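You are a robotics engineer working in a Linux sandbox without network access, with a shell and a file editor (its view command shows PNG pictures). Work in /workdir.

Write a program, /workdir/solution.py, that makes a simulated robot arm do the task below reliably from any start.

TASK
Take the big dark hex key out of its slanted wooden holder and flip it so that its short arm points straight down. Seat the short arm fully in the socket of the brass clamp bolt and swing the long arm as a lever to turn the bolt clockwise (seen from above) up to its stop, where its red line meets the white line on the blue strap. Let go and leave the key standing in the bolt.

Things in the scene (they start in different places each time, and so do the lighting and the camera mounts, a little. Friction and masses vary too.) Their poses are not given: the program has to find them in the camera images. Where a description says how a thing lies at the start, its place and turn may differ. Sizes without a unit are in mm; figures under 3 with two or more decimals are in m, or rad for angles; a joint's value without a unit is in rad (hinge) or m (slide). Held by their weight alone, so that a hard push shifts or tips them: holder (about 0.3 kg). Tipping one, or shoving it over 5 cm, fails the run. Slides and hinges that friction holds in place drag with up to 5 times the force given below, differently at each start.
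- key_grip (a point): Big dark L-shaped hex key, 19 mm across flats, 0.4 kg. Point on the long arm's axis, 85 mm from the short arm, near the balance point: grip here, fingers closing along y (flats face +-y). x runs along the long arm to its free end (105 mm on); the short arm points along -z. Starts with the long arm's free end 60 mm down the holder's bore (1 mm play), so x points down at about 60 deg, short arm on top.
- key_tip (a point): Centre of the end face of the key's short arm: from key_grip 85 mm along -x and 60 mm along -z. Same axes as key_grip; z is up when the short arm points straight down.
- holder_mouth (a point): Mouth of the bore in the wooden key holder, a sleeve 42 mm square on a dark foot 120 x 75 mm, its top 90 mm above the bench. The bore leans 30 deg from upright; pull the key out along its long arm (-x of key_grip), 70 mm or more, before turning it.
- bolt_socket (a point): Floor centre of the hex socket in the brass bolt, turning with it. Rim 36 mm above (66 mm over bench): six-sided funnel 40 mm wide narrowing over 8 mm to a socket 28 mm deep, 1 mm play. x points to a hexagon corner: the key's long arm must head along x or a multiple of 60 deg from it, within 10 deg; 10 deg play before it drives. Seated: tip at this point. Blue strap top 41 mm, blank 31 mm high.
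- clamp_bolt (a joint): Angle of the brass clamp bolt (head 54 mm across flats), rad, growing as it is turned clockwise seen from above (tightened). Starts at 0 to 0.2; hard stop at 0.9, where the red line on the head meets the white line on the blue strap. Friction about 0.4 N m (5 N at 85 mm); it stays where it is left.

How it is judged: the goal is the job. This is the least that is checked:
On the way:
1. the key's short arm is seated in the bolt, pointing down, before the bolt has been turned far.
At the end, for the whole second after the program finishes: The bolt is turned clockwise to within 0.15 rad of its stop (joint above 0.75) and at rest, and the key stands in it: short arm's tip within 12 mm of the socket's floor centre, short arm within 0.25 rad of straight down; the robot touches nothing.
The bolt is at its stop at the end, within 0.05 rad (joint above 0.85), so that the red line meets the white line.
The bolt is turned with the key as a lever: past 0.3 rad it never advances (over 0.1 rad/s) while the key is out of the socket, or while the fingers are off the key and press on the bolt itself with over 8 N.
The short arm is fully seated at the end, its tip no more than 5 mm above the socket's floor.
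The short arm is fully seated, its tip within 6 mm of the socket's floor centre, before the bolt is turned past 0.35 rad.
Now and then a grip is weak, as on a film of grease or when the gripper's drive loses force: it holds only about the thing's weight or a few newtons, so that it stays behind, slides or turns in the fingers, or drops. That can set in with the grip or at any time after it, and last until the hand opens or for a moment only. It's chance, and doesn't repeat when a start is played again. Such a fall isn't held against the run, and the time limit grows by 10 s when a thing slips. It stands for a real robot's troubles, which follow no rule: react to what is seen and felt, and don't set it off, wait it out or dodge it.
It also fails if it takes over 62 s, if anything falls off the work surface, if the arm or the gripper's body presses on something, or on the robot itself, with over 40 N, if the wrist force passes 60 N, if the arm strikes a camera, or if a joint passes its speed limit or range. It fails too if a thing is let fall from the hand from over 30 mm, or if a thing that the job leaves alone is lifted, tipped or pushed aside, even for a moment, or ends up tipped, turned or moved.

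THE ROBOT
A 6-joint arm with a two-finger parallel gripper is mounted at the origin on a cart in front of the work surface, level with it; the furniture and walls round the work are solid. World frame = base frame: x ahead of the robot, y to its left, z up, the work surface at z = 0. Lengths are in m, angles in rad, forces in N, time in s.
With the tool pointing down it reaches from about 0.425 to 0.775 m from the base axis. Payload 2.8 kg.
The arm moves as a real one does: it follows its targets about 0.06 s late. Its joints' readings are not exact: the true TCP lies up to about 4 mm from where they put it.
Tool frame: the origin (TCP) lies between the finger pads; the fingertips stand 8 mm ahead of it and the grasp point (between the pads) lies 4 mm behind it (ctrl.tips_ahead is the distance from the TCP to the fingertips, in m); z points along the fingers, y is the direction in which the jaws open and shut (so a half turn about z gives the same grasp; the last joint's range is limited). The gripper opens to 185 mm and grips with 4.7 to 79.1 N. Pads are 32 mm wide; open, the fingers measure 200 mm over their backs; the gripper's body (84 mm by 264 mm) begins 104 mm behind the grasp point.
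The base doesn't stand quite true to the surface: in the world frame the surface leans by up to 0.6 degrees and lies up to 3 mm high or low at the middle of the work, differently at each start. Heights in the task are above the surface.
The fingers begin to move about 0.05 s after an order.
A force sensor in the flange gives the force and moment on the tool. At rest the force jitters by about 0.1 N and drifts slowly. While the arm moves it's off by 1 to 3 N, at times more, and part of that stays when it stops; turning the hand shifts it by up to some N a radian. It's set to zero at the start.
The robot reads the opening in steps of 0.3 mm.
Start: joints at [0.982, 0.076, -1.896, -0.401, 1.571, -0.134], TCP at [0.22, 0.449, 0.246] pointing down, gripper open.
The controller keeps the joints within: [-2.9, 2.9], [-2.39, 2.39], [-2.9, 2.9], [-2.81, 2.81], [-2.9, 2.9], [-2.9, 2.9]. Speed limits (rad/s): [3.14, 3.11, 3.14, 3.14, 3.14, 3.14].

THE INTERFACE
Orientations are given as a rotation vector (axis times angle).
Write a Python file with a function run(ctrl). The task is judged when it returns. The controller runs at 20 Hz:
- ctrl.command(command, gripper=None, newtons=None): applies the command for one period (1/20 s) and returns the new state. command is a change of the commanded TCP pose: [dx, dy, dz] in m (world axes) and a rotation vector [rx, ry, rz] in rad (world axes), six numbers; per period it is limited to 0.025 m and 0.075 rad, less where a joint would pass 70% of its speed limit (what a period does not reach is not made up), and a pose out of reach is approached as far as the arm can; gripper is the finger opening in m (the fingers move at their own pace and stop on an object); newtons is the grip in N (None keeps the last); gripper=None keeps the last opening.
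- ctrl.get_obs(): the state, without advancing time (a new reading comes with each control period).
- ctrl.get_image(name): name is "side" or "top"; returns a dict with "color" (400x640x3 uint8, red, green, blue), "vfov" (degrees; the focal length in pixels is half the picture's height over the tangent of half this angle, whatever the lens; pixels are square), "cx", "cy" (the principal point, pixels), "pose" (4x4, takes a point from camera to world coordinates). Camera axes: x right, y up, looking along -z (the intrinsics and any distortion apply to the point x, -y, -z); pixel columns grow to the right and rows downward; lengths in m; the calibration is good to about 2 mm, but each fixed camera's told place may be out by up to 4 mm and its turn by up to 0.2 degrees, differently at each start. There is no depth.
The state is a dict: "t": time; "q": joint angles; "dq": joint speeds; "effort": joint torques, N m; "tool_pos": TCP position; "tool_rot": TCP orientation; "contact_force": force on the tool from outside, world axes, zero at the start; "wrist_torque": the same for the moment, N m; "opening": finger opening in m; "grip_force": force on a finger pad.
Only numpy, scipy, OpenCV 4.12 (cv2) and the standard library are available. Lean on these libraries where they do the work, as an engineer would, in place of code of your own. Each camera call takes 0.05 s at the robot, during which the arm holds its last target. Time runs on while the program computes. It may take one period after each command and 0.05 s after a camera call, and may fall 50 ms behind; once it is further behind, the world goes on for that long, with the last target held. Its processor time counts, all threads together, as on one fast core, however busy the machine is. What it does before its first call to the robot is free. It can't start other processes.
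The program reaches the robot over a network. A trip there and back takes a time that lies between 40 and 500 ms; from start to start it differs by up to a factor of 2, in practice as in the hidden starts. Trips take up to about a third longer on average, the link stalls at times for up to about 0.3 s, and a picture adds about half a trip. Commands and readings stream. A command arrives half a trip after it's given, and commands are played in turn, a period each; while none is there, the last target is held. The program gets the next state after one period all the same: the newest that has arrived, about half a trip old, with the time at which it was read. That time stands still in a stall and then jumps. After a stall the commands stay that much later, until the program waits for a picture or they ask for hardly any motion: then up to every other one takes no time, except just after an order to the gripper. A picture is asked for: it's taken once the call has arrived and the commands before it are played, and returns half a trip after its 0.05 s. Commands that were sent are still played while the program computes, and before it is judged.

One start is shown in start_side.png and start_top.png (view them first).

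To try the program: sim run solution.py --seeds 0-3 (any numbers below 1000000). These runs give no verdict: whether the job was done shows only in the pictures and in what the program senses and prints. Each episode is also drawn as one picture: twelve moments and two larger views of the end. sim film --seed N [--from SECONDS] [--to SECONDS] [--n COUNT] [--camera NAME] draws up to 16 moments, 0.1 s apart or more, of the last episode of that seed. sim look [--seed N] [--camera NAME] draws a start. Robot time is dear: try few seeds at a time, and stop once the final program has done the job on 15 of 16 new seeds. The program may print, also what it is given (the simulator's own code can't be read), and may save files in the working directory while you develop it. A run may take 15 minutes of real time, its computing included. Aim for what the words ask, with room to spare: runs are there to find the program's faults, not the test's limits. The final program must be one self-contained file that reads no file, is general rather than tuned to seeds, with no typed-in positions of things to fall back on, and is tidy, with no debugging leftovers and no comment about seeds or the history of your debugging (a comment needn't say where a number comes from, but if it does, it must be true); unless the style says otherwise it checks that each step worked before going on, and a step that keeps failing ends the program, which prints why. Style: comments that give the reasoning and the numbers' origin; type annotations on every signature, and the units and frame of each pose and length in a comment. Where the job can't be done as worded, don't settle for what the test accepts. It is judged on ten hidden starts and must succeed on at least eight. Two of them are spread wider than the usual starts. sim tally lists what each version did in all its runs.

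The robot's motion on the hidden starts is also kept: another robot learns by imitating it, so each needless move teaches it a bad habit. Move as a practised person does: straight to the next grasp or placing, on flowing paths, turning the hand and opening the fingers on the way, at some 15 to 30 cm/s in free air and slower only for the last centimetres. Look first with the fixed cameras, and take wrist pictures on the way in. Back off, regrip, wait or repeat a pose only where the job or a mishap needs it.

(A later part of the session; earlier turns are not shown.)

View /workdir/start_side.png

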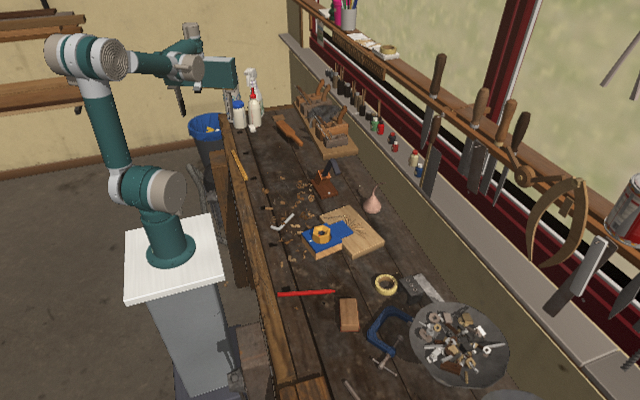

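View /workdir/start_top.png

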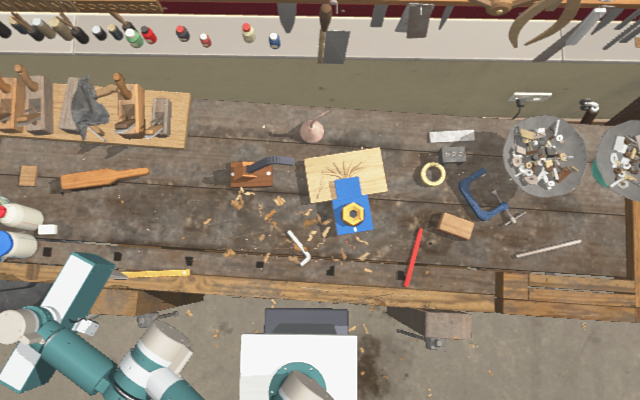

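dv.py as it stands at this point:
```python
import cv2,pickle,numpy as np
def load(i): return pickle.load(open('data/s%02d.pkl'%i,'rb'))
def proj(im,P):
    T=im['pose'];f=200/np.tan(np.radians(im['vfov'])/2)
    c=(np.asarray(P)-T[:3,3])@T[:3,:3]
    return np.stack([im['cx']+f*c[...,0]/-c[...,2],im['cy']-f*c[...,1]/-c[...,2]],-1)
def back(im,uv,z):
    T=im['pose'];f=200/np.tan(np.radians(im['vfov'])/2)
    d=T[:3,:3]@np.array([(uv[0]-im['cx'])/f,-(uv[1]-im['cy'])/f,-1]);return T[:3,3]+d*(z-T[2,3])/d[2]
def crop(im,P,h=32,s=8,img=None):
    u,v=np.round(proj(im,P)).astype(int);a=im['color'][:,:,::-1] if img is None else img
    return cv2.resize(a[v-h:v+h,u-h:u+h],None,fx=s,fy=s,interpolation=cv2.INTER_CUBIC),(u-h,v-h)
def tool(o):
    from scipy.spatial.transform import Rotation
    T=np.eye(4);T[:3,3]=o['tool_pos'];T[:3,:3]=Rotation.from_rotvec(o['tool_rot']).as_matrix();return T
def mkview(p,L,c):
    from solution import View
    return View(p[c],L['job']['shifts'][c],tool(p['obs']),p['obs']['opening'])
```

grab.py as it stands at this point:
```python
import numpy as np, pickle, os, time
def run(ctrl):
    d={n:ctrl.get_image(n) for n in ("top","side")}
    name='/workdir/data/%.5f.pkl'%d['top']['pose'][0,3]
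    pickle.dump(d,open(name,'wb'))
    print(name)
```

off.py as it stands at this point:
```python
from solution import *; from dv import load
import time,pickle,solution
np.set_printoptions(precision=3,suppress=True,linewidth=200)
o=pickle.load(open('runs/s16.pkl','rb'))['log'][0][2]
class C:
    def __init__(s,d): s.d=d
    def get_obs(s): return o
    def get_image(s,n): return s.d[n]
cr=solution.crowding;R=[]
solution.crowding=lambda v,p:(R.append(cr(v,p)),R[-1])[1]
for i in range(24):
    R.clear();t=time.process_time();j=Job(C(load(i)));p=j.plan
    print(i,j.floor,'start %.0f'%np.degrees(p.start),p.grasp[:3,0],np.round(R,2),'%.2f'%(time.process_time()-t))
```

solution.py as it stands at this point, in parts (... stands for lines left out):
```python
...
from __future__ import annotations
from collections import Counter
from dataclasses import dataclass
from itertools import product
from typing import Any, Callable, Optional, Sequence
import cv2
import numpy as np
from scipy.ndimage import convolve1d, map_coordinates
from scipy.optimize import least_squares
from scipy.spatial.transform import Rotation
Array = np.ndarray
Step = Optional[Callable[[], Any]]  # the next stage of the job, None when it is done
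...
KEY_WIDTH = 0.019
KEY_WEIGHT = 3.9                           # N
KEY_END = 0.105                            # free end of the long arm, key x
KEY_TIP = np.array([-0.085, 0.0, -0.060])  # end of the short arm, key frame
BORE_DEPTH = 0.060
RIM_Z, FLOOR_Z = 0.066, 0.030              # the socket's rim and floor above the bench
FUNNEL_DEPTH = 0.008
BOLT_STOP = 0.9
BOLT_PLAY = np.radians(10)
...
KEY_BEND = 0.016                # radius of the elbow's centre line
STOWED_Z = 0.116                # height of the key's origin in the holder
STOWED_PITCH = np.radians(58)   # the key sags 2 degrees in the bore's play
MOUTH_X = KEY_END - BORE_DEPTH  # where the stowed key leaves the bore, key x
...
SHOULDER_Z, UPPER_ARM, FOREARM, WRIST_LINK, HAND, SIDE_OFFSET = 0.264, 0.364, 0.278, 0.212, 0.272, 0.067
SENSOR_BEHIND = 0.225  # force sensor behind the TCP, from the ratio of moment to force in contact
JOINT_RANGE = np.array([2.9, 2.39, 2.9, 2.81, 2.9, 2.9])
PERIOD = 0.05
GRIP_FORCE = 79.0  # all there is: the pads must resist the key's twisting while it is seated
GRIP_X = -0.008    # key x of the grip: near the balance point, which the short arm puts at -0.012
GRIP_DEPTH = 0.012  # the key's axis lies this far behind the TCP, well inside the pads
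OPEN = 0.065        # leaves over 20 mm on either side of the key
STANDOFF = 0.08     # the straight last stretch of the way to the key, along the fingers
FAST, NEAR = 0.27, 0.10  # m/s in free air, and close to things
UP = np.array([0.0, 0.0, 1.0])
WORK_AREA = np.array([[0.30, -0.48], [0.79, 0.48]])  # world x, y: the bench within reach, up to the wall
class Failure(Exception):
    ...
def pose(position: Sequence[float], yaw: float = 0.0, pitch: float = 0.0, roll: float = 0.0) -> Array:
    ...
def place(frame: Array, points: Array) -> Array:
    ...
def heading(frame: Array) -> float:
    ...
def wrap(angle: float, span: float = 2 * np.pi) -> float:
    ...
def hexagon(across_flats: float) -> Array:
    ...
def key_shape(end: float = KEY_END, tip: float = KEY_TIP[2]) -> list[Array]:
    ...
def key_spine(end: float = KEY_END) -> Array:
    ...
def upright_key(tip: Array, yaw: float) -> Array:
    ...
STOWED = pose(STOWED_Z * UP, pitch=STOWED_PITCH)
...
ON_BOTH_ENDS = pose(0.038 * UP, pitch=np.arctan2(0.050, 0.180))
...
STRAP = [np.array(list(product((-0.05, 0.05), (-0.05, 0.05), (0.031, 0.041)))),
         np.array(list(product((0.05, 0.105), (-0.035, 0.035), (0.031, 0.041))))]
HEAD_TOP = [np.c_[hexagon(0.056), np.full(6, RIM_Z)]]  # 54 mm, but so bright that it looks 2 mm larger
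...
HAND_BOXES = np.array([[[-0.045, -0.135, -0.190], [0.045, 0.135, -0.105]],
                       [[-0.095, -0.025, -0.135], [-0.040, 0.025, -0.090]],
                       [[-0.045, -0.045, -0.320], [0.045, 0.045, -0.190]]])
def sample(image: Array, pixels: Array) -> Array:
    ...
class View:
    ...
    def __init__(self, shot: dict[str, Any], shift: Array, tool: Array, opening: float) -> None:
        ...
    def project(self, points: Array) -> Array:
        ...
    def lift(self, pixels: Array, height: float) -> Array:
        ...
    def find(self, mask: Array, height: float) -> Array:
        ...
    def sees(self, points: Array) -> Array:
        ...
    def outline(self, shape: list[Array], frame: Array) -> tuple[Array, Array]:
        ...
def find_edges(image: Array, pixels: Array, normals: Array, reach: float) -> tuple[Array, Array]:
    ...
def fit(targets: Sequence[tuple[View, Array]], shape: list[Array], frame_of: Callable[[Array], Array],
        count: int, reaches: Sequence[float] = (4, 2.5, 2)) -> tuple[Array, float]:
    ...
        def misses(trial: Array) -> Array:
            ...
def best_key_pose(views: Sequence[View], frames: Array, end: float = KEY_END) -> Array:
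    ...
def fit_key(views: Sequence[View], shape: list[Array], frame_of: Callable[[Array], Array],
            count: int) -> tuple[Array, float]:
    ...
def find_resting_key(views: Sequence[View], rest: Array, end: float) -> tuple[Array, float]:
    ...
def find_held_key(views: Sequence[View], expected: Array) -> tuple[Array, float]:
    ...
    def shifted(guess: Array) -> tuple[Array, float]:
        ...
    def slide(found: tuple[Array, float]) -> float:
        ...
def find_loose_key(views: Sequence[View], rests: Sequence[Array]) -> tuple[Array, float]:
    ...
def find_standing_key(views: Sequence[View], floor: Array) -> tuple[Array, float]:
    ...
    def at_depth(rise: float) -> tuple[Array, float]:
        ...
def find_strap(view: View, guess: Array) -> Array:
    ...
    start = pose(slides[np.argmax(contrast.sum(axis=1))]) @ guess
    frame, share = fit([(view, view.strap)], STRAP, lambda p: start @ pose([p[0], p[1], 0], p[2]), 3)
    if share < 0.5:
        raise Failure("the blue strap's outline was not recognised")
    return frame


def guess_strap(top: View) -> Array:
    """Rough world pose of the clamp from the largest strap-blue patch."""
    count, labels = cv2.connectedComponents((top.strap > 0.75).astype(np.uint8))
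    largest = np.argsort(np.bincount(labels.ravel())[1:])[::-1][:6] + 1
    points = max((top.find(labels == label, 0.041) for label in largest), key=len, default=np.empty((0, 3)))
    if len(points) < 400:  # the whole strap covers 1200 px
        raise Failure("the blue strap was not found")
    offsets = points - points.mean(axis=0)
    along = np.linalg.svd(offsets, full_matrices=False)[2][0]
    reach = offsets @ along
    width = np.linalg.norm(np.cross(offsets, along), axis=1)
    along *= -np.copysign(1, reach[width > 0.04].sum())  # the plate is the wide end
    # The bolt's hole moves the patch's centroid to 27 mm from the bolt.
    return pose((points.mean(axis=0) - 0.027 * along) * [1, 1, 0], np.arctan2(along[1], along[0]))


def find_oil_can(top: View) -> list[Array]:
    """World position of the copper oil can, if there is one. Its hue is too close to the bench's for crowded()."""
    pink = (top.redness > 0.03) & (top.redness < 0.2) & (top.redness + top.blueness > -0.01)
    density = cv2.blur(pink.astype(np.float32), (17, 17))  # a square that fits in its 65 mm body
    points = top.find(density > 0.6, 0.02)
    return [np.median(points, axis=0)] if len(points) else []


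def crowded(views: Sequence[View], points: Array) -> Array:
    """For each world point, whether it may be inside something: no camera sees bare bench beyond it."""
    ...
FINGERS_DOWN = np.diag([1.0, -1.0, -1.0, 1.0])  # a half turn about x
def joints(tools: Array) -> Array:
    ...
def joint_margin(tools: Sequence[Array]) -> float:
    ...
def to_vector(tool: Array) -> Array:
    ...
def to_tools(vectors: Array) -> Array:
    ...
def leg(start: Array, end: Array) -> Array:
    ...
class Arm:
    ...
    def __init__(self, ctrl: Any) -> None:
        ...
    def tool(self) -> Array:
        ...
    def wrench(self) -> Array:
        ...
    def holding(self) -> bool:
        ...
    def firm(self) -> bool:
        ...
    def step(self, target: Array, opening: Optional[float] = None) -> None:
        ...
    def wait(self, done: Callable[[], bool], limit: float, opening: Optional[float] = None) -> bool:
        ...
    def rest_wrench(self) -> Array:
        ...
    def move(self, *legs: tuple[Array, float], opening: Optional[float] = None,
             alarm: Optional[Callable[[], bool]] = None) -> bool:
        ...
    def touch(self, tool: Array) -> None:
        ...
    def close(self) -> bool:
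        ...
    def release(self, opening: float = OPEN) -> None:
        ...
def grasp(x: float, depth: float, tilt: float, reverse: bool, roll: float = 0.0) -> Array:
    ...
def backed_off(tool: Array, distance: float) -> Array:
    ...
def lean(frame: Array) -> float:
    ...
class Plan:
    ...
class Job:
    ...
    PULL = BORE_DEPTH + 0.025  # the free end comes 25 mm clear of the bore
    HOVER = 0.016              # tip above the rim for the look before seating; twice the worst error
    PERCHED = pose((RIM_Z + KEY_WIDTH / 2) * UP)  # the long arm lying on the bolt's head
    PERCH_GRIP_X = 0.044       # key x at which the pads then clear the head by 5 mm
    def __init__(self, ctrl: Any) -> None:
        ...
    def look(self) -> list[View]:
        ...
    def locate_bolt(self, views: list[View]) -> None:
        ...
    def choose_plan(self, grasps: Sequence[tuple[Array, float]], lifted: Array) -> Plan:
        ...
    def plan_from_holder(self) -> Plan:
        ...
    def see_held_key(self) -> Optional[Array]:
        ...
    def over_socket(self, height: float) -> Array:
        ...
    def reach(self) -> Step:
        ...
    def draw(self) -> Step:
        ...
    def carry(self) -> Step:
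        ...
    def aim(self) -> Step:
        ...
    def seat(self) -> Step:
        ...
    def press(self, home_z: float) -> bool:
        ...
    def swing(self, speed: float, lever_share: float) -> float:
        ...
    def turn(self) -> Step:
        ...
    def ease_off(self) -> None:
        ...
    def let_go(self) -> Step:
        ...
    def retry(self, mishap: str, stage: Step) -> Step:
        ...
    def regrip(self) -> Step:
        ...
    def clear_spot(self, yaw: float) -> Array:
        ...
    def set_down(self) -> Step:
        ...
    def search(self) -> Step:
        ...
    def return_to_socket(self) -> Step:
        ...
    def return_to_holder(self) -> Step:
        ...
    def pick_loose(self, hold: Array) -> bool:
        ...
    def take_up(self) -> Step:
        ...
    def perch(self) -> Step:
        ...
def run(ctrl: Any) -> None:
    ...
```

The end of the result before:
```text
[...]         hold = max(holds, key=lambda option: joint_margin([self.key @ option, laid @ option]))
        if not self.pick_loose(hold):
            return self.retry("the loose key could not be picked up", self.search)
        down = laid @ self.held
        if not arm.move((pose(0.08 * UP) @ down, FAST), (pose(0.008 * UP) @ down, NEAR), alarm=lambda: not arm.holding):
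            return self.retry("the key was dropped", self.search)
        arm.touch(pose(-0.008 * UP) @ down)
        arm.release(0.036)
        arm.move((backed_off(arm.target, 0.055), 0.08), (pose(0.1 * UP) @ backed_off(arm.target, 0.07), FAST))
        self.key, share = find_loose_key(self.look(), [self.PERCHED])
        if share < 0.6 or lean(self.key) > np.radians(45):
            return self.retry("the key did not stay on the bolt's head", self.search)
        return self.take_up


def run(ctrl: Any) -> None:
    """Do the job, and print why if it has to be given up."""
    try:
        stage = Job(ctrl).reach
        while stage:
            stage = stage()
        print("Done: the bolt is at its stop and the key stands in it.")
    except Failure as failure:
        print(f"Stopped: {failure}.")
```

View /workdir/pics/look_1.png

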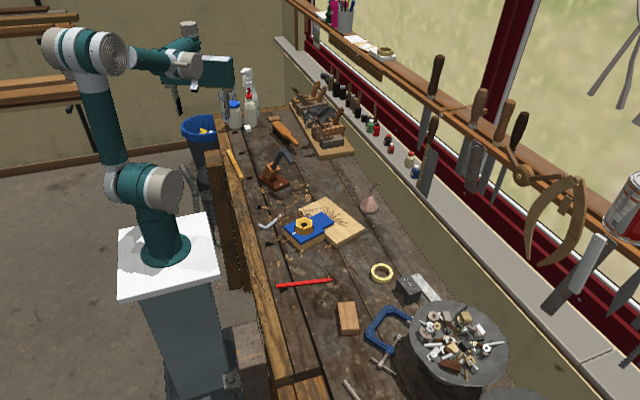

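```bash
cd /workdir && cat > d42.py <<'E'
from solution import *; from dv import load
import pickle,cv2
np.set_printoptions(precision=3,suppress=True,linewidth=200)
d=load(42)
T=pose([0.22,0.449,0.246])@FINGERS_DOWN
V=[View(d[n],np.zeros(3),T,0.18) for n in ('top','side')]
g=guess_strap(V[0]);print(g[:3,3],np.degrees(heading(g)))
for v in V:
    try: g2=find_strap(v,g);print(g2[:3,3],heading(g2)); g=g2
    except Failure as e: print(e)
im=d['top']['color'][:,:,::-1].copy()
m=(V[0].strap*255).astype(np.uint8)
im2=cv2.cvtColor(m,cv2.COLOR_GRAY2BGR)
for p in V[0].project(place(g,V[0].outline(STRAP,g)[0])): im2[int(p[1]),int(p[0])]=(0,0,255)
cv2.imwrite('z.png',cv2.resize(np.vstack([im,im2]),None,fx=1.6,fy=1.6))
E
python3 d42.py
```

View /workdir/z.png

```text
[ 0.512 -0.079  0.   ] -143.28935221934137
the blue strap's outline was not recognised
the blue strap's outline was not recognised
```

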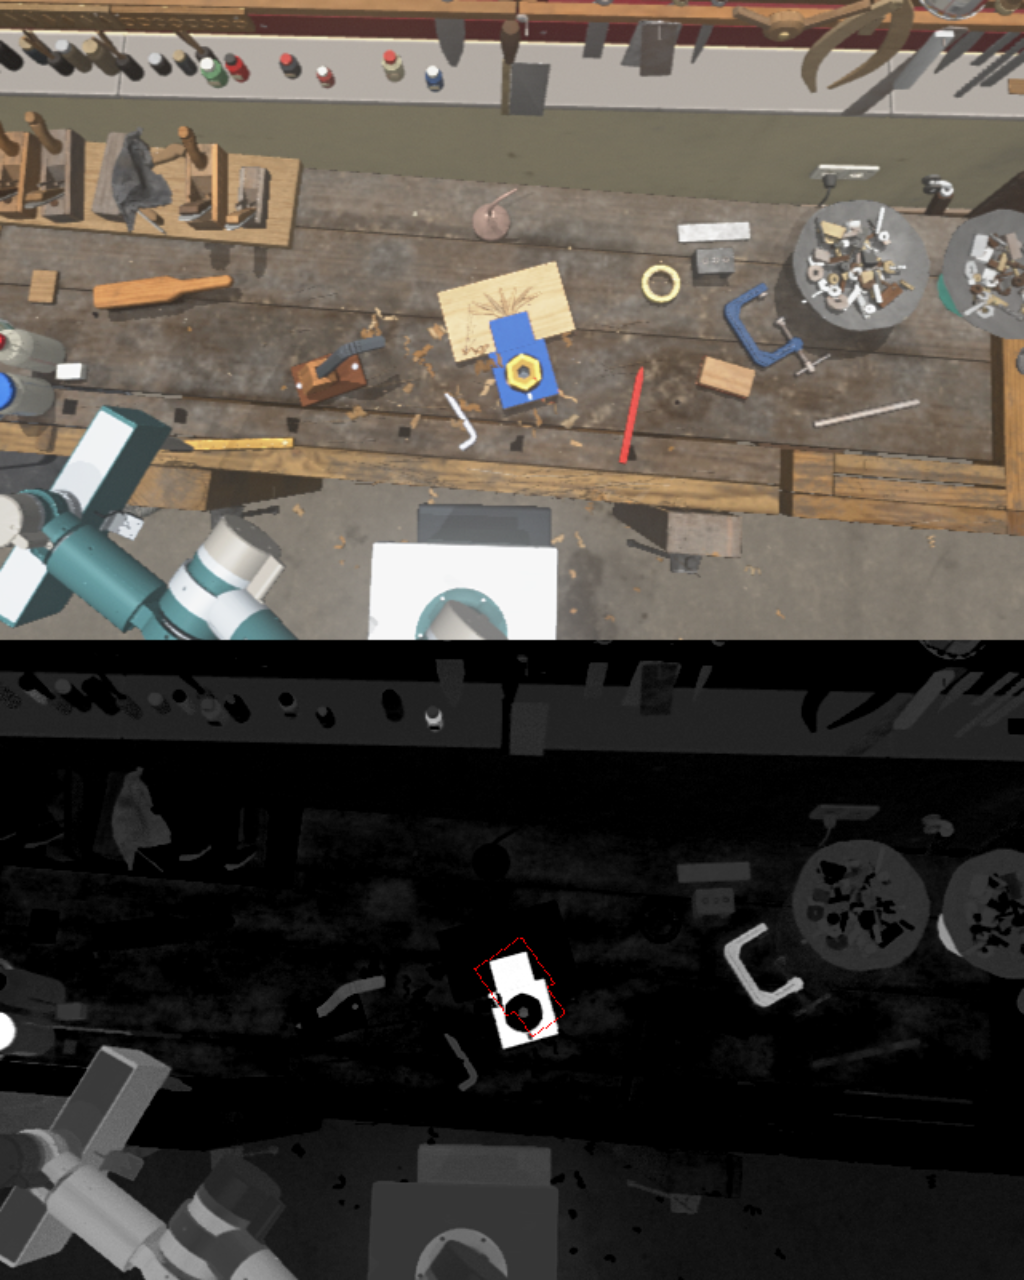

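```bash
cd /workdir && python3 - <<'E'
s=open('solution.py').read()
a=s.index('def guess_strap');b=s.index('def find_oil_can')
s=s[:a]+'''def guess_strap(top: View) -> Array:
    """Rough world pose of the clamp, by matching the strap's shape to a plan view of what is blue."""
    cell = 0.004
    xs, ys = (np.arange(low - 0.12, high + 0.12, cell) for low, high in WORK_AREA.T)
    plan = sample(top.strap, top.project(np.stack(np.meshgrid(xs, ys, [0.041], indexing="ij"), axis=-1)[:, :, 0]))
    x, y = cell * np.mgrid[-32:33, -32:33]
    matches = []
    for yaw in np.radians(range(0, 360, 3)):
        local = np.stack([x, y], axis=-1) @ pose([0, 0, 0], yaw)[:2, :2]
        # How far each cell lies outside the strap; blue counts against a match just outside it and on the head.
        outside = np.min([np.maximum(box[0, :2] - local, local - box[-1, :2]).max(axis=-1) for box in STRAP], axis=0)
        template = np.where((outside <= 0) & (np.hypot(x, y) > 0.03), 1, -0.5 * (outside < 0.012)).astype(np.float32)
        _, score, _, (column, row) = cv2.minMaxLoc(cv2.filter2D(plan, -1, template))
        matches.append((score / np.sum(template > 0), xs[row], ys[column], yaw))
    score, bolt_x, bolt_y, yaw = max(matches)
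    if score < 0.4:  # 1 for a perfect match
        raise Failure("the blue strap was not found")
    return pose([bolt_x, bolt_y, 0], yaw)


'''+s[b:]
open('solution.py','w').write(s)
E
cat > d42.py <<'E'
from solution import *; from dv import load
import pickle,cv2,time,glob,solution
np.set_printoptions(precision=3,suppress=True,linewidth=200)
T=pose([0.22,0.449,0.246])@FINGERS_DOWN
for f in sorted(glob.glob('data/*.pkl')):
    d=pickle.load(open(f,'rb'))
    V=[View(d[n],np.zeros(3),T,0.18) for n in ('top','side')]
    t=time.process_time();g=guess_strap(V[0]);t=time.process_time()-t
    g2=find_strap(V[0],g);g3=find_strap(V[1],g2)
    print(f,g2[:2,3],(g[:2,3]-g2[:2,3])*1e3,'%.1f %.1f  %.2fs'%(np.degrees(heading(g2)),np.degrees(heading(g)-heading(g2)),t),(g3[:2,3]-g2[:2,3])*1e3)
E
python3 d42.py
```

```text
data/s00.pkl [ 0.451 -0.146] [ 0.634 -1.959] -14.0 2.0  0.64s [-4.625  3.72 ]
data/s01.pkl [0.473 0.153] [-1.241 -1.491] 14.6 0.4  0.58s [ 5.054 -7.367]
data/s02.pkl [0.55  0.177] [-2.026 -0.844] -0.1 0.1  0.59s [-1.315 10.359]
data/s03.pkl [0.479 0.069] [ 1.37  -0.642] -11.2 -0.8  0.58s [ 0.746 -2.856]
data/s04.pkl [ 0.465 -0.187] [-1.419 -0.505] -17.0 2.0  0.58s [4.48  1.861]
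data/s05.pkl [0.481 0.119] [-1.383  1.009] -3.1 0.1  0.58s [-0.03   6.317]
data/s06.pkl [ 0.437 -0.236] [-0.883 -0.314] -12.4 0.4  0.61s [3.498 9.421]
data/s07.pkl [0.563 0.173] [ 0.604 -1.134] -2.6 -0.4  0.60s [-3.193  6.565]
data/s08.pkl [ 0.581 -0.214] [-0.95   1.872] -1.0 1.0  0.64s [ 2.072 -3.722]
data/s09.pkl [0.479 0.197] [ 1.281 -0.862] 14.7 0.3  0.60s [-10.649   3.14 ]
data/s10.pkl [0.477 0.084] [-0.505 -0.308] -18.9 0.9  0.59s [-0.695  8.972]
data/s11.pkl [0.397 0.212] [-1.15   0.139] 10.9 -1.9  0.58s [5.738 4.151]
data/s12.pkl [0.573 0.194] [-1.482 -2.217] -3.0 0.0  0.59s [-6.247  0.35 ]
data/s13.pkl [ 0.425 -0.078] [-0.992  2.039] 6.4 -0.4  0.60s [-3.699  3.85 ]
data/s14.pkl [0.45  0.152] [-2.187  0.092] 10.3 -1.3  0.58s [-1.285 -7.817]
data/s15.pkl [ 0.445 -0.113] [-0.764  1.264] -11.1 -0.9  0.58s [-1.801 -4.939]
data/s16.pkl [0.524 0.171] [-0.196  0.785] -9.4 0.4  0.58s [2.756 3.083]
data/s17.pkl [0.461 0.194] [-0.54 -1.58] -0.1 0.1  0.58s [-0.056 -3.263]
data/s18.pkl [0.491 0.201] [ 0.974 -0.883] -1.0 1.0  0.58s [-1.485  7.907]
data/s19.pkl [0.385 0.215] [-0.72   0.905] -2.4 -0.6  0.60s [-1.678 -2.331]
data/s20.pkl [0.404 0.137] [-0.138 -0.767] 0.9 -0.9  0.58s [ 1.706 -1.546]
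data/s21.pkl [ 0.414 -0.108] [-1.633  0.271] -11.7 -0.3  0.58s [-8.311 -3.555]
data/s22.pkl [0.482 0.13 ] [-1.613 -2.369] -1.9 1.9  0.58s [-1.628  3.554]
data/s23.pkl [ 0.462 -0.232] [-1.526 -0.2  ] -19.1 1.1  0.57s [-2.082  7.46 ]
data/s42.pkl [ 0.448 -0.095] [ 0.005 -0.669] 16.8 1.2  0.58s [ 2.009 10.81 ]
```

```bash
cd /workdir && python3 - <<'E'
s=open('solution.py').read()
a=s.index('def guess_strap');b=s.index('def find_oil_can')
s=s[:a]+'''def guess_strap(top: View) -> Array:
    """Rough world pose of the clamp, by matching the strap's shape to a plan view of the bluest place."""
    density = cv2.blur((top.strap > 0.75).astype(np.float32), (41, 41))  # about the plate's size
    points = top.find(density > 0.25, 0.041)
    if not len(points):
        raise Failure("the blue strap was not found")
    middle = points[np.argmax(sample(density, top.project(points)))]
    grid = np.moveaxis(0.004 * np.mgrid[-44:45, -44:45, 0:1], 0, -1)[:, :, 0]  # world offsets, 4 mm apart
    plan, inner = sample(top.strap, top.project(middle + grid)), grid[14:-14, 14:-14, :2]
    matches = []
    for yaw in np.radians(range(0, 360, 4)):
        local = inner @ pose([0, 0, 0], yaw)[:2, :2]
        # Blue counts for a match on the strap, and against it on the head and just outside the strap.
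        outside = np.min([np.maximum(box[0, :2] - local, local - box[-1, :2]).max(axis=-1) for box in STRAP], axis=0)
        template = np.where((outside <= 0) & (np.linalg.norm(inner, axis=-1) > 0.03), 1, -0.5 * (outside < 0.012))
        _, score, _, (column, row) = cv2.minMaxLoc(cv2.matchTemplate(plan, template.astype(np.float32), cv2.TM_CCORR))
        matches.append((score / np.sum(template > 0), pose((middle + grid[row + 30, column + 30]) * [1, 1, 0], yaw)))
    return max(matches, key=lambda match: match[0])[1]


'''+s[b:]
open('solution.py','w').write(s)
E
python3 d42.py
```

```text
data/s00.pkl [ 0.451 -0.146] [-1.56  -0.333] -14.0 2.0  0.10s [-4.625  3.72 ]
data/s01.pkl [0.473 0.153] [-1.774 -0.657] 14.6 1.4  0.09s [ 5.054 -7.367]
data/s02.pkl [0.55  0.177] [-1.385 -2.063] -0.1 0.1  0.09s [-1.315 10.359]
data/s03.pkl [0.479 0.069] [-0.565  1.249] -11.2 -0.8  0.09s [ 0.746 -2.856]
data/s04.pkl [ 0.465 -0.187] [-1.77   0.952] -17.0 1.0  0.09s [4.48  1.861]
data/s05.pkl [0.481 0.119] [ 0.956 -0.116] -3.1 -0.9  0.09s [-0.03   6.316]
data/s06.pkl [ 0.437 -0.236] [-0.701  0.729] -12.4 0.4  0.09s [3.498 9.421]
data/s07.pkl [0.563 0.173] [ 0.032 -0.163] -2.6 -1.4  0.09s [-3.193  6.564]
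data/s08.pkl [ 0.581 -0.214] [ 0.479 -0.953] -1.0 1.0  0.09s [ 2.072 -3.722]
data/s09.pkl [0.479 0.197] [ 1.067 -2.847] 14.7 1.3  0.09s [-10.649   3.14 ]
data/s10.pkl [0.477 0.084] [-0.545  1.492] -18.9 -1.1  0.09s [-0.695  8.972]
data/s11.pkl [0.397 0.212] [-0.977 -1.03 ] 10.9 1.1  0.09s [5.738 4.151]
data/s12.pkl [0.573 0.194] [-1.208 -1.359] -3.0 -1.0  0.08s [-6.246  0.349]
data/s13.pkl [ 0.425 -0.078] [ 1.933 -0.304] 6.4 1.6  0.09s [-3.699  3.85 ]
data/s14.pkl [0.45  0.152] [-0.116 -0.339] 10.3 1.7  0.09s [-1.284 -7.817]
data/s15.pkl [ 0.445 -0.113] [ 0.351 -0.874] -11.1 -0.9  0.09s [-1.801 -4.939]
data/s16.pkl [0.524 0.171] [-0.159  1.2  ] -9.4 -2.6  0.09s [2.756 3.083]
data/s17.pkl [0.461 0.194] [-1.363  1.046] -0.1 0.1  0.09s [-0.056 -3.263]
data/s18.pkl [0.491 0.201] [-0.393 -3.102] -1.0 1.0  0.09s [-1.485  7.907]
data/s19.pkl [0.385 0.215] [-0.04 -2.88] -2.4 2.4  0.09s [-1.678 -2.331]
data/s20.pkl [0.404 0.137] [-0.73  -2.155] 0.9 -0.9  0.09s [ 1.706 -1.546]
data/s21.pkl [ 0.414 -0.108] [0.164 0.736] -11.7 -0.3  0.09s [-8.311 -3.555]
data/s22.pkl [0.482 0.13 ] [0.507 0.753] -1.9 -2.1  0.09s [-1.628  3.555]
data/s23.pkl [ 0.462 -0.232] [-0.651  2.684] -19.1 -0.9  0.09s [-2.082  7.46 ]
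data/s42.pkl [ 0.448 -0.095] [ 0.552 -0.135] 16.8 -0.8  0.09s [ 2.009 10.81 ]
```

```bash
cd /workdir && sim run grab.py --seeds 50-65 > log 2>&1; python3 - <<'P'
import re,os
t=open('log').read()
for b in re.split(r'(?=^seed \d+:)',t,flags=re.M):
    m=re.search(r'seed (\d+):.*?(/workdir/data/\S+)',b,re.S)
    if m: os.replace(m[2],'data/s%s.pkl'%m[1])
P
cat > off.py <<'E'
from solution import *
import time,pickle,solution,glob,copy
np.set_printoptions(precision=3,suppress=True,linewidth=200)
o=pickle.load(open('runs/s16.pkl','rb'))['log'][0][2]
class C:
    def __init__(s,d): s.d=d
    def get_obs(s): return o
    def get_image(s,n): return s.d[n]
fit0=solution.fit;R=[]
def f(*a,**k):
    r=fit0(*a,**k);R.append(r[1]);return r
solution.fit=f
rng=np.random.default_rng(0)
for fn in sorted(glob.glob('data/*.pkl')):
    d=pickle.load(open(fn,'rb'))
    R.clear();t=time.process_time()
    try: j=Job(C(d))
    except Failure as e: print(fn,'FAIL',e,R);continue
    print(fn,j.floor[:2],'bolt %.2f start %.0f'%(j.bolt_angle,np.degrees(j.plan.start)),j.key[:3,3],'%.0f'%np.degrees(heading(j.key)),np.round(R,2),'%.2fs'%(time.process_time()-t),end=' | ')
    for g,off in ((0.6,0),(1.35,0),(0.9,25)):
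        e=copy.deepcopy(d)
        for n in e:
            c=e[n]['color']*g*rng.uniform(0.9,1.1,3)+off+rng.normal(0,2,e[n]['color'].shape)
            e[n]['color']=np.clip(c,0,255).astype(np.uint8)
        R.clear()
        try:
            k=Job(C(e));print('%.1f %.1f %.2f (%.2f)'%(1e3*np.linalg.norm(k.floor-j.floor),1e3*np.linalg.norm(k.key[:3,3]-j.key[:3,3]),k.bolt_angle-j.bolt_angle,min(R)),end=' | ')
        except Failure as x: print('FAIL',x,np.round(R,2),end=' | ')
    print()
E
python3 off.py
```

```text
data/s00.pkl [ 0.449 -0.145] bolt 0.13 start 99 [0.509 0.237 0.116] 113 [1.   0.91 1.   0.96] 0.32s | 0.0 0.6 0.00 (0.91) | 0.3 0.5 -0.00 (0.83) | 0.1 0.6 0.00 (0.90) | 
data/s01.pkl [0.476 0.152] bolt 0.20 start 123 [ 0.541 -0.138  0.115] 100 [1.   0.9  1.   0.96] 0.30s | 0.0 0.3 0.00 (0.90) | 0.2 0.2 -0.01 (0.90) | 0.1 1.1 0.00 (0.90) | 
data/s02.pkl [0.549 0.179] bolt 0.03 start 58 [ 0.515 -0.17   0.111] 97 [1.   0.9  1.   0.93] 0.30s | 0.1 0.5 0.00 (0.90) | 0.1 0.4 0.00 (0.83) | 0.2 1.1 0.00 (0.90) | 
data/s03.pkl [0.479 0.068] bolt 0.15 start 100 [ 0.497 -0.234  0.116] 96 [1.   0.9  0.92 0.98] 0.30s | 0.0 0.4 0.00 (0.90) | 0.3 0.2 0.00 (0.83) | 0.2 1.4 0.00 (0.90) | 
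data/s04.pkl [ 0.468 -0.187] bolt 0.06 start 100 [0.572 0.174 0.116] 90 [1.   0.91 1.   0.96] 0.30s | 0.1 0.8 -0.00 (0.92) | 0.4 0.3 0.00 (0.89) | 0.3 1.3 -0.00 (0.86) | 
data/s05.pkl [0.481 0.121] bolt 0.18 start 47 [ 0.398 -0.232  0.11 ] 73 [0.97 0.8  1.   0.97] 0.39s | 0.0 0.4 0.00 (0.80) | 0.3 0.1 0.01 (0.80) | 0.1 1.1 0.00 (0.80) | 
data/s06.pkl [ 0.439 -0.233] bolt 0.21 start 96 [0.547 0.222 0.117] 98 [1.   0.92 1.   0.95] 0.30s | 0.0 0.2 -0.00 (0.91) | 0.0 0.3 -0.01 (0.91) | 0.1 1.4 -0.00 (0.88) | 
data/s07.pkl [0.562 0.175] bolt 0.09 start 112 [ 0.415 -0.202  0.113] 84 [1.   0.9  1.   0.96] 0.31s | 0.0 0.8 0.00 (0.90) | 0.1 0.1 0.01 (0.90) | 0.1 1.7 -0.00 (0.90) | 
data/s08.pkl [ 0.582 -0.215] bolt 0.09 start 114 [0.5   0.165 0.114] 99 [1.   0.93 1.   0.97] 0.31s | 0.0 0.5 -0.00 (0.92) | 0.1 0.1 0.01 (0.92) | 0.3 1.0 -0.00 (0.79) | 
data/s09.pkl [0.473 0.198] bolt -0.00 start 75 [ 0.428 -0.305  0.116] 82 [1.   0.9  1.   0.88] 0.31s | 0.1 0.3 0.00 (0.90) | 0.3 0.2 0.03 (0.87) | 0.4 1.8 0.00 (0.85) | 
data/s10.pkl [0.476 0.087] bolt 0.04 start 99 [ 0.578 -0.221  0.113] 94 [1.   0.89 0.94 0.94] 0.30s | 0.0 0.7 0.00 (0.88) | 0.2 0.3 -0.00 (0.58) | 0.1 0.6 0.01 (0.81) | 
data/s11.pkl [0.4   0.213] bolt 0.01 start 70 [ 0.419 -0.112  0.115] 90 [1.   0.9  1.   0.96] 0.37s | 0.0 0.3 0.00 (0.89) | 0.1 0.1 0.01 (0.90) | 0.2 1.4 0.00 (0.89) | 
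data/s12.pkl [0.57  0.194] bolt 0.04 start 54 [ 0.515 -0.278  0.118] 78 [1.   0.88 1.   0.76] 0.31s | 0.0 0.7 0.00 (0.77) | 0.2 0.3 0.01 (0.78) | 0.2 1.2 0.00 (0.76) | 
data/s13.pkl [ 0.423 -0.077] bolt 0.09 start 61 [0.457 0.143 0.117] 85 [0.98 0.87 1.   0.89] 0.32s | 0.1 0.6 0.00 (0.87) | 0.2 0.5 0.02 (0.85) | 0.2 1.7 -0.00 (0.87) | 
data/s14.pkl [0.45 0.15] bolt 0.01 start 70 [ 0.455 -0.133  0.118] 95 [1.   0.89 1.   0.98] 0.30s | 0.0 0.6 -0.00 (0.89) | 0.0 0.4 0.02 (0.71) | 0.3 1.4 -0.00 (0.88) | 
data/s15.pkl [ 0.444 -0.114] bolt 0.17 start 99 [0.519 0.097 0.116] 98 [1.   0.91 1.   0.97] 0.28s | 0.0 0.6 -0.00 (0.91) | 0.1 0.2 -0.00 (0.91) | 0.2 1.9 0.00 (0.90) | 
data/s16.pkl [0.526 0.172] bolt 0.11 start 104 [ 0.582 -0.083  0.117] 116 [1.   0.89 1.   0.99] 0.29s | 0.1 0.6 0.00 (0.89) | 0.4 0.0 -0.00 (0.89) | 0.4 1.6 0.00 (0.89) | 
data/s17.pkl [0.461 0.193] bolt 0.13 start 112 [ 0.451 -0.208  0.115] 88 [1.   0.88 1.   0.94] 0.30s | 0.1 0.2 -0.00 (0.87) | 0.0 0.2 -0.00 (0.88) | 0.3 1.3 0.00 (0.88) | 
data/s18.pkl [0.49  0.203] bolt 0.10 start 113 [ 0.431 -0.144  0.111] 100 [1.   0.9  1.   0.94] 0.29s | 0.0 0.5 -0.00 (0.90) | 0.0 0.5 0.01 (0.75) | 0.2 0.8 0.00 (0.90) | 
data/s19.pkl [0.384 0.215] bolt 0.13 start 110 [ 0.515 -0.176  0.114] 97 [1.   0.89 1.   0.97] 0.30s | 0.0 0.9 -0.00 (0.88) | 0.1 0.3 -0.00 (0.89) | 0.2 0.9 0.00 (0.90) | 
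data/s20.pkl [0.405 0.136] bolt 0.03 start 119 [ 0.518 -0.145  0.119] 116 [1.   0.9  1.   0.96] 0.33s | 0.0 0.5 -0.00 (0.90) | 0.0 0.1 -0.01 (0.69) | 0.3 1.4 0.00 (0.90) | 
data/s21.pkl [ 0.409 -0.109] bolt 0.05 start 45 [0.501 0.123 0.114] 71 [0.96 0.92 1.   0.94] 0.33s | 0.1 0.6 -0.00 (0.92) | FAIL the blue strap was not found [] | 0.2 1.0 -0.00 (0.89) | 
data/s22.pkl [0.481 0.131] bolt 0.10 start 112 [ 0.494 -0.104  0.114] 98 [1.   0.81 1.   0.97] 0.32s | 0.1 1.0 -0.00 (0.81) | 0.1 1.1 -0.01 (0.81) | 0.4 1.5 0.00 (0.70) | 
data/s23.pkl [ 0.46 -0.23] bolt 0.16 start 92 [0.55  0.127 0.116] 82 [1.   0.92 0.98 0.96] 0.31s | 0.1 0.3 -0.00 (0.92) | 0.0 0.2 -0.02 (0.83) | 0.1 1.4 -0.00 (0.92) | 
data/s42.pkl [ 0.449 -0.093] bolt 0.14 start 129 [0.449 0.226 0.119] 111 [0.97 0.91 1.   0.97] 0.31s | 0.0 0.1 -0.00 (0.90) | 0.1 0.5 -0.01 (0.90) | 0.2 1.2 -0.00 (0.90) | 
data/s50.pkl [ 0.456 -0.075] bolt 0.11 start 71 [0.408 0.113 0.116] 99 [0.97 0.94 0.98 0.89] 0.30s | 0.1 0.3 -0.00 (0.87) | 0.1 0.4 -0.01 (0.91) | 0.3 1.5 -0.00 (0.91) | 
data/s51.pkl [0.361 0.232] bolt 0.11 start 61 [ 0.531 -0.097  0.118] 97 [1.   0.85 1.   0.95] 0.34s | 0.1 0.3 0.00 (0.85) | 0.1 0.0 0.00 (0.85) | 0.3 1.4 0.00 (0.85) | 
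data/s52.pkl [0.421 0.149] bolt 0.17 start 56 [ 0.494 -0.293  0.114] 66 [0.97 0.9  1.   0.95] 0.32s | 0.0 1.0 -0.00 (0.90) | 0.1 0.8 -0.02 (0.73) | 0.2 1.3 0.00 (0.90) | 
data/s53.pkl [0.464 0.202] bolt 0.01 start 65 [ 0.536 -0.116  0.115] 92 [1.   0.91 1.   0.96] 0.32s | 0.1 0.2 0.00 (0.91) | 0.1 0.1 0.01 (0.91) | 0.3 1.6 -0.00 (0.90) | 
data/s54.pkl [0.465 0.214] bolt 0.06 start 126 [ 0.406 -0.153  0.113] 96 [1.   0.9  1.   0.97] 0.32s | 0.1 0.3 0.00 (0.90) | 0.2 0.3 -0.00 (0.90) | 0.3 0.8 0.00 (0.90) | 
data/s55.pkl [ 0.494 -0.162] bolt 0.15 start 59 [0.476 0.02  0.116] 70 [1.   0.92 1.   0.96] 0.31s | 0.3 0.1 -0.00 (0.92) | 0.9 1.0 -0.00 (0.91) | 0.5 0.8 -0.00 (0.91) | 
data/s56.pkl [ 0.506 -0.193] bolt 0.09 start 113 [0.51  0.229 0.113] 91 [1.   0.93 1.   0.97] 0.31s | 0.1 0.3 0.00 (0.93) | 0.1 0.2 -0.01 (0.67) | 0.2 1.0 0.00 (0.92) | 
data/s57.pkl [0.457 0.08 ] bolt 0.10 start 114 [ 0.438 -0.175  0.113] 98 [1.   0.89 1.   0.96] 0.31s | 0.0 0.4 0.00 (0.89) | 0.1 0.2 -0.00 (0.89) | 0.3 0.5 -0.00 (0.89) | 
data/s58.pkl [0.504 0.194] bolt 0.04 start 107 [ 0.51  -0.128  0.113] 100 [0.99 0.89 1.   0.96] 0.36s | 0.0 0.5 -0.01 (0.89) | 0.0 0.0 0.01 (0.89) | 0.1 1.6 0.00 (0.89) | 
data/s59.pkl [0.513 0.178] bolt 0.09 start 56 [ 0.506 -0.236  0.119] 85 [1.   0.91 1.   0.98] 0.32s | 0.0 0.1 0.00 (0.90) | 0.2 0.4 0.01 (0.91) | 0.2 1.1 0.00 (0.90) | 
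data/s60.pkl [0.407 0.165] bolt 0.03 start 121 [ 0.52  -0.099  0.114] 98 [1.   0.9  1.   0.94] 0.33s | 0.0 0.3 0.00 (0.89) | 0.0 0.1 0.00 (0.90) | 0.3 0.8 0.00 (0.89) | 
data/s61.pkl [0.533 0.147] bolt 0.19 start 88 [ 0.397 -0.172  0.113] 75 [1.   0.89 1.   0.96] 0.29s | 0.1 0.3 0.00 (0.89) | 0.2 0.2 -0.04 (0.89) | 0.3 1.5 0.00 (0.89) | 
data/s62.pkl [0.451 0.266] bolt 0.13 start 116 [ 0.579 -0.128  0.119] 110 [1.   0.9  1.   0.98] 0.30s | 0.0 0.4 -0.00 (0.90) | 0.1 0.1 -0.01 (0.89) | 0.3 1.3 0.00 (0.88) | 
data/s63.pkl [ 0.449 -0.075] bolt 0.05 start 115 [0.587 0.227 0.116] 117 [0.98 0.91 1.   0.96] 0.29s | 0.1 0.9 0.00 (0.92) | 0.1 0.4 -0.00 (0.91) | 0.3 1.3 -0.00 (0.92) | 
data/s64.pkl [0.408 0.205] bolt 0.06 start 116 [ 0.436 -0.195  0.115] 94 [1.   0.89 1.   0.96] 0.31s | 0.1 0.6 -0.00 (0.89) | 0.3 0.2 0.02 (0.89) | 0.3 1.4 -0.00 (0.89) | 
data/s65.pkl [0.593 0.187] bolt 0.01 start 117 [ 0.435 -0.205  0.122] 101 [0.98 0.89 0.88 0.97] 0.32s | 0.0 0.3 0.00 (0.88) | 0.1 0.2 -0.01 (0.73) | 0.3 1.7 0.00 (0.87) |
```

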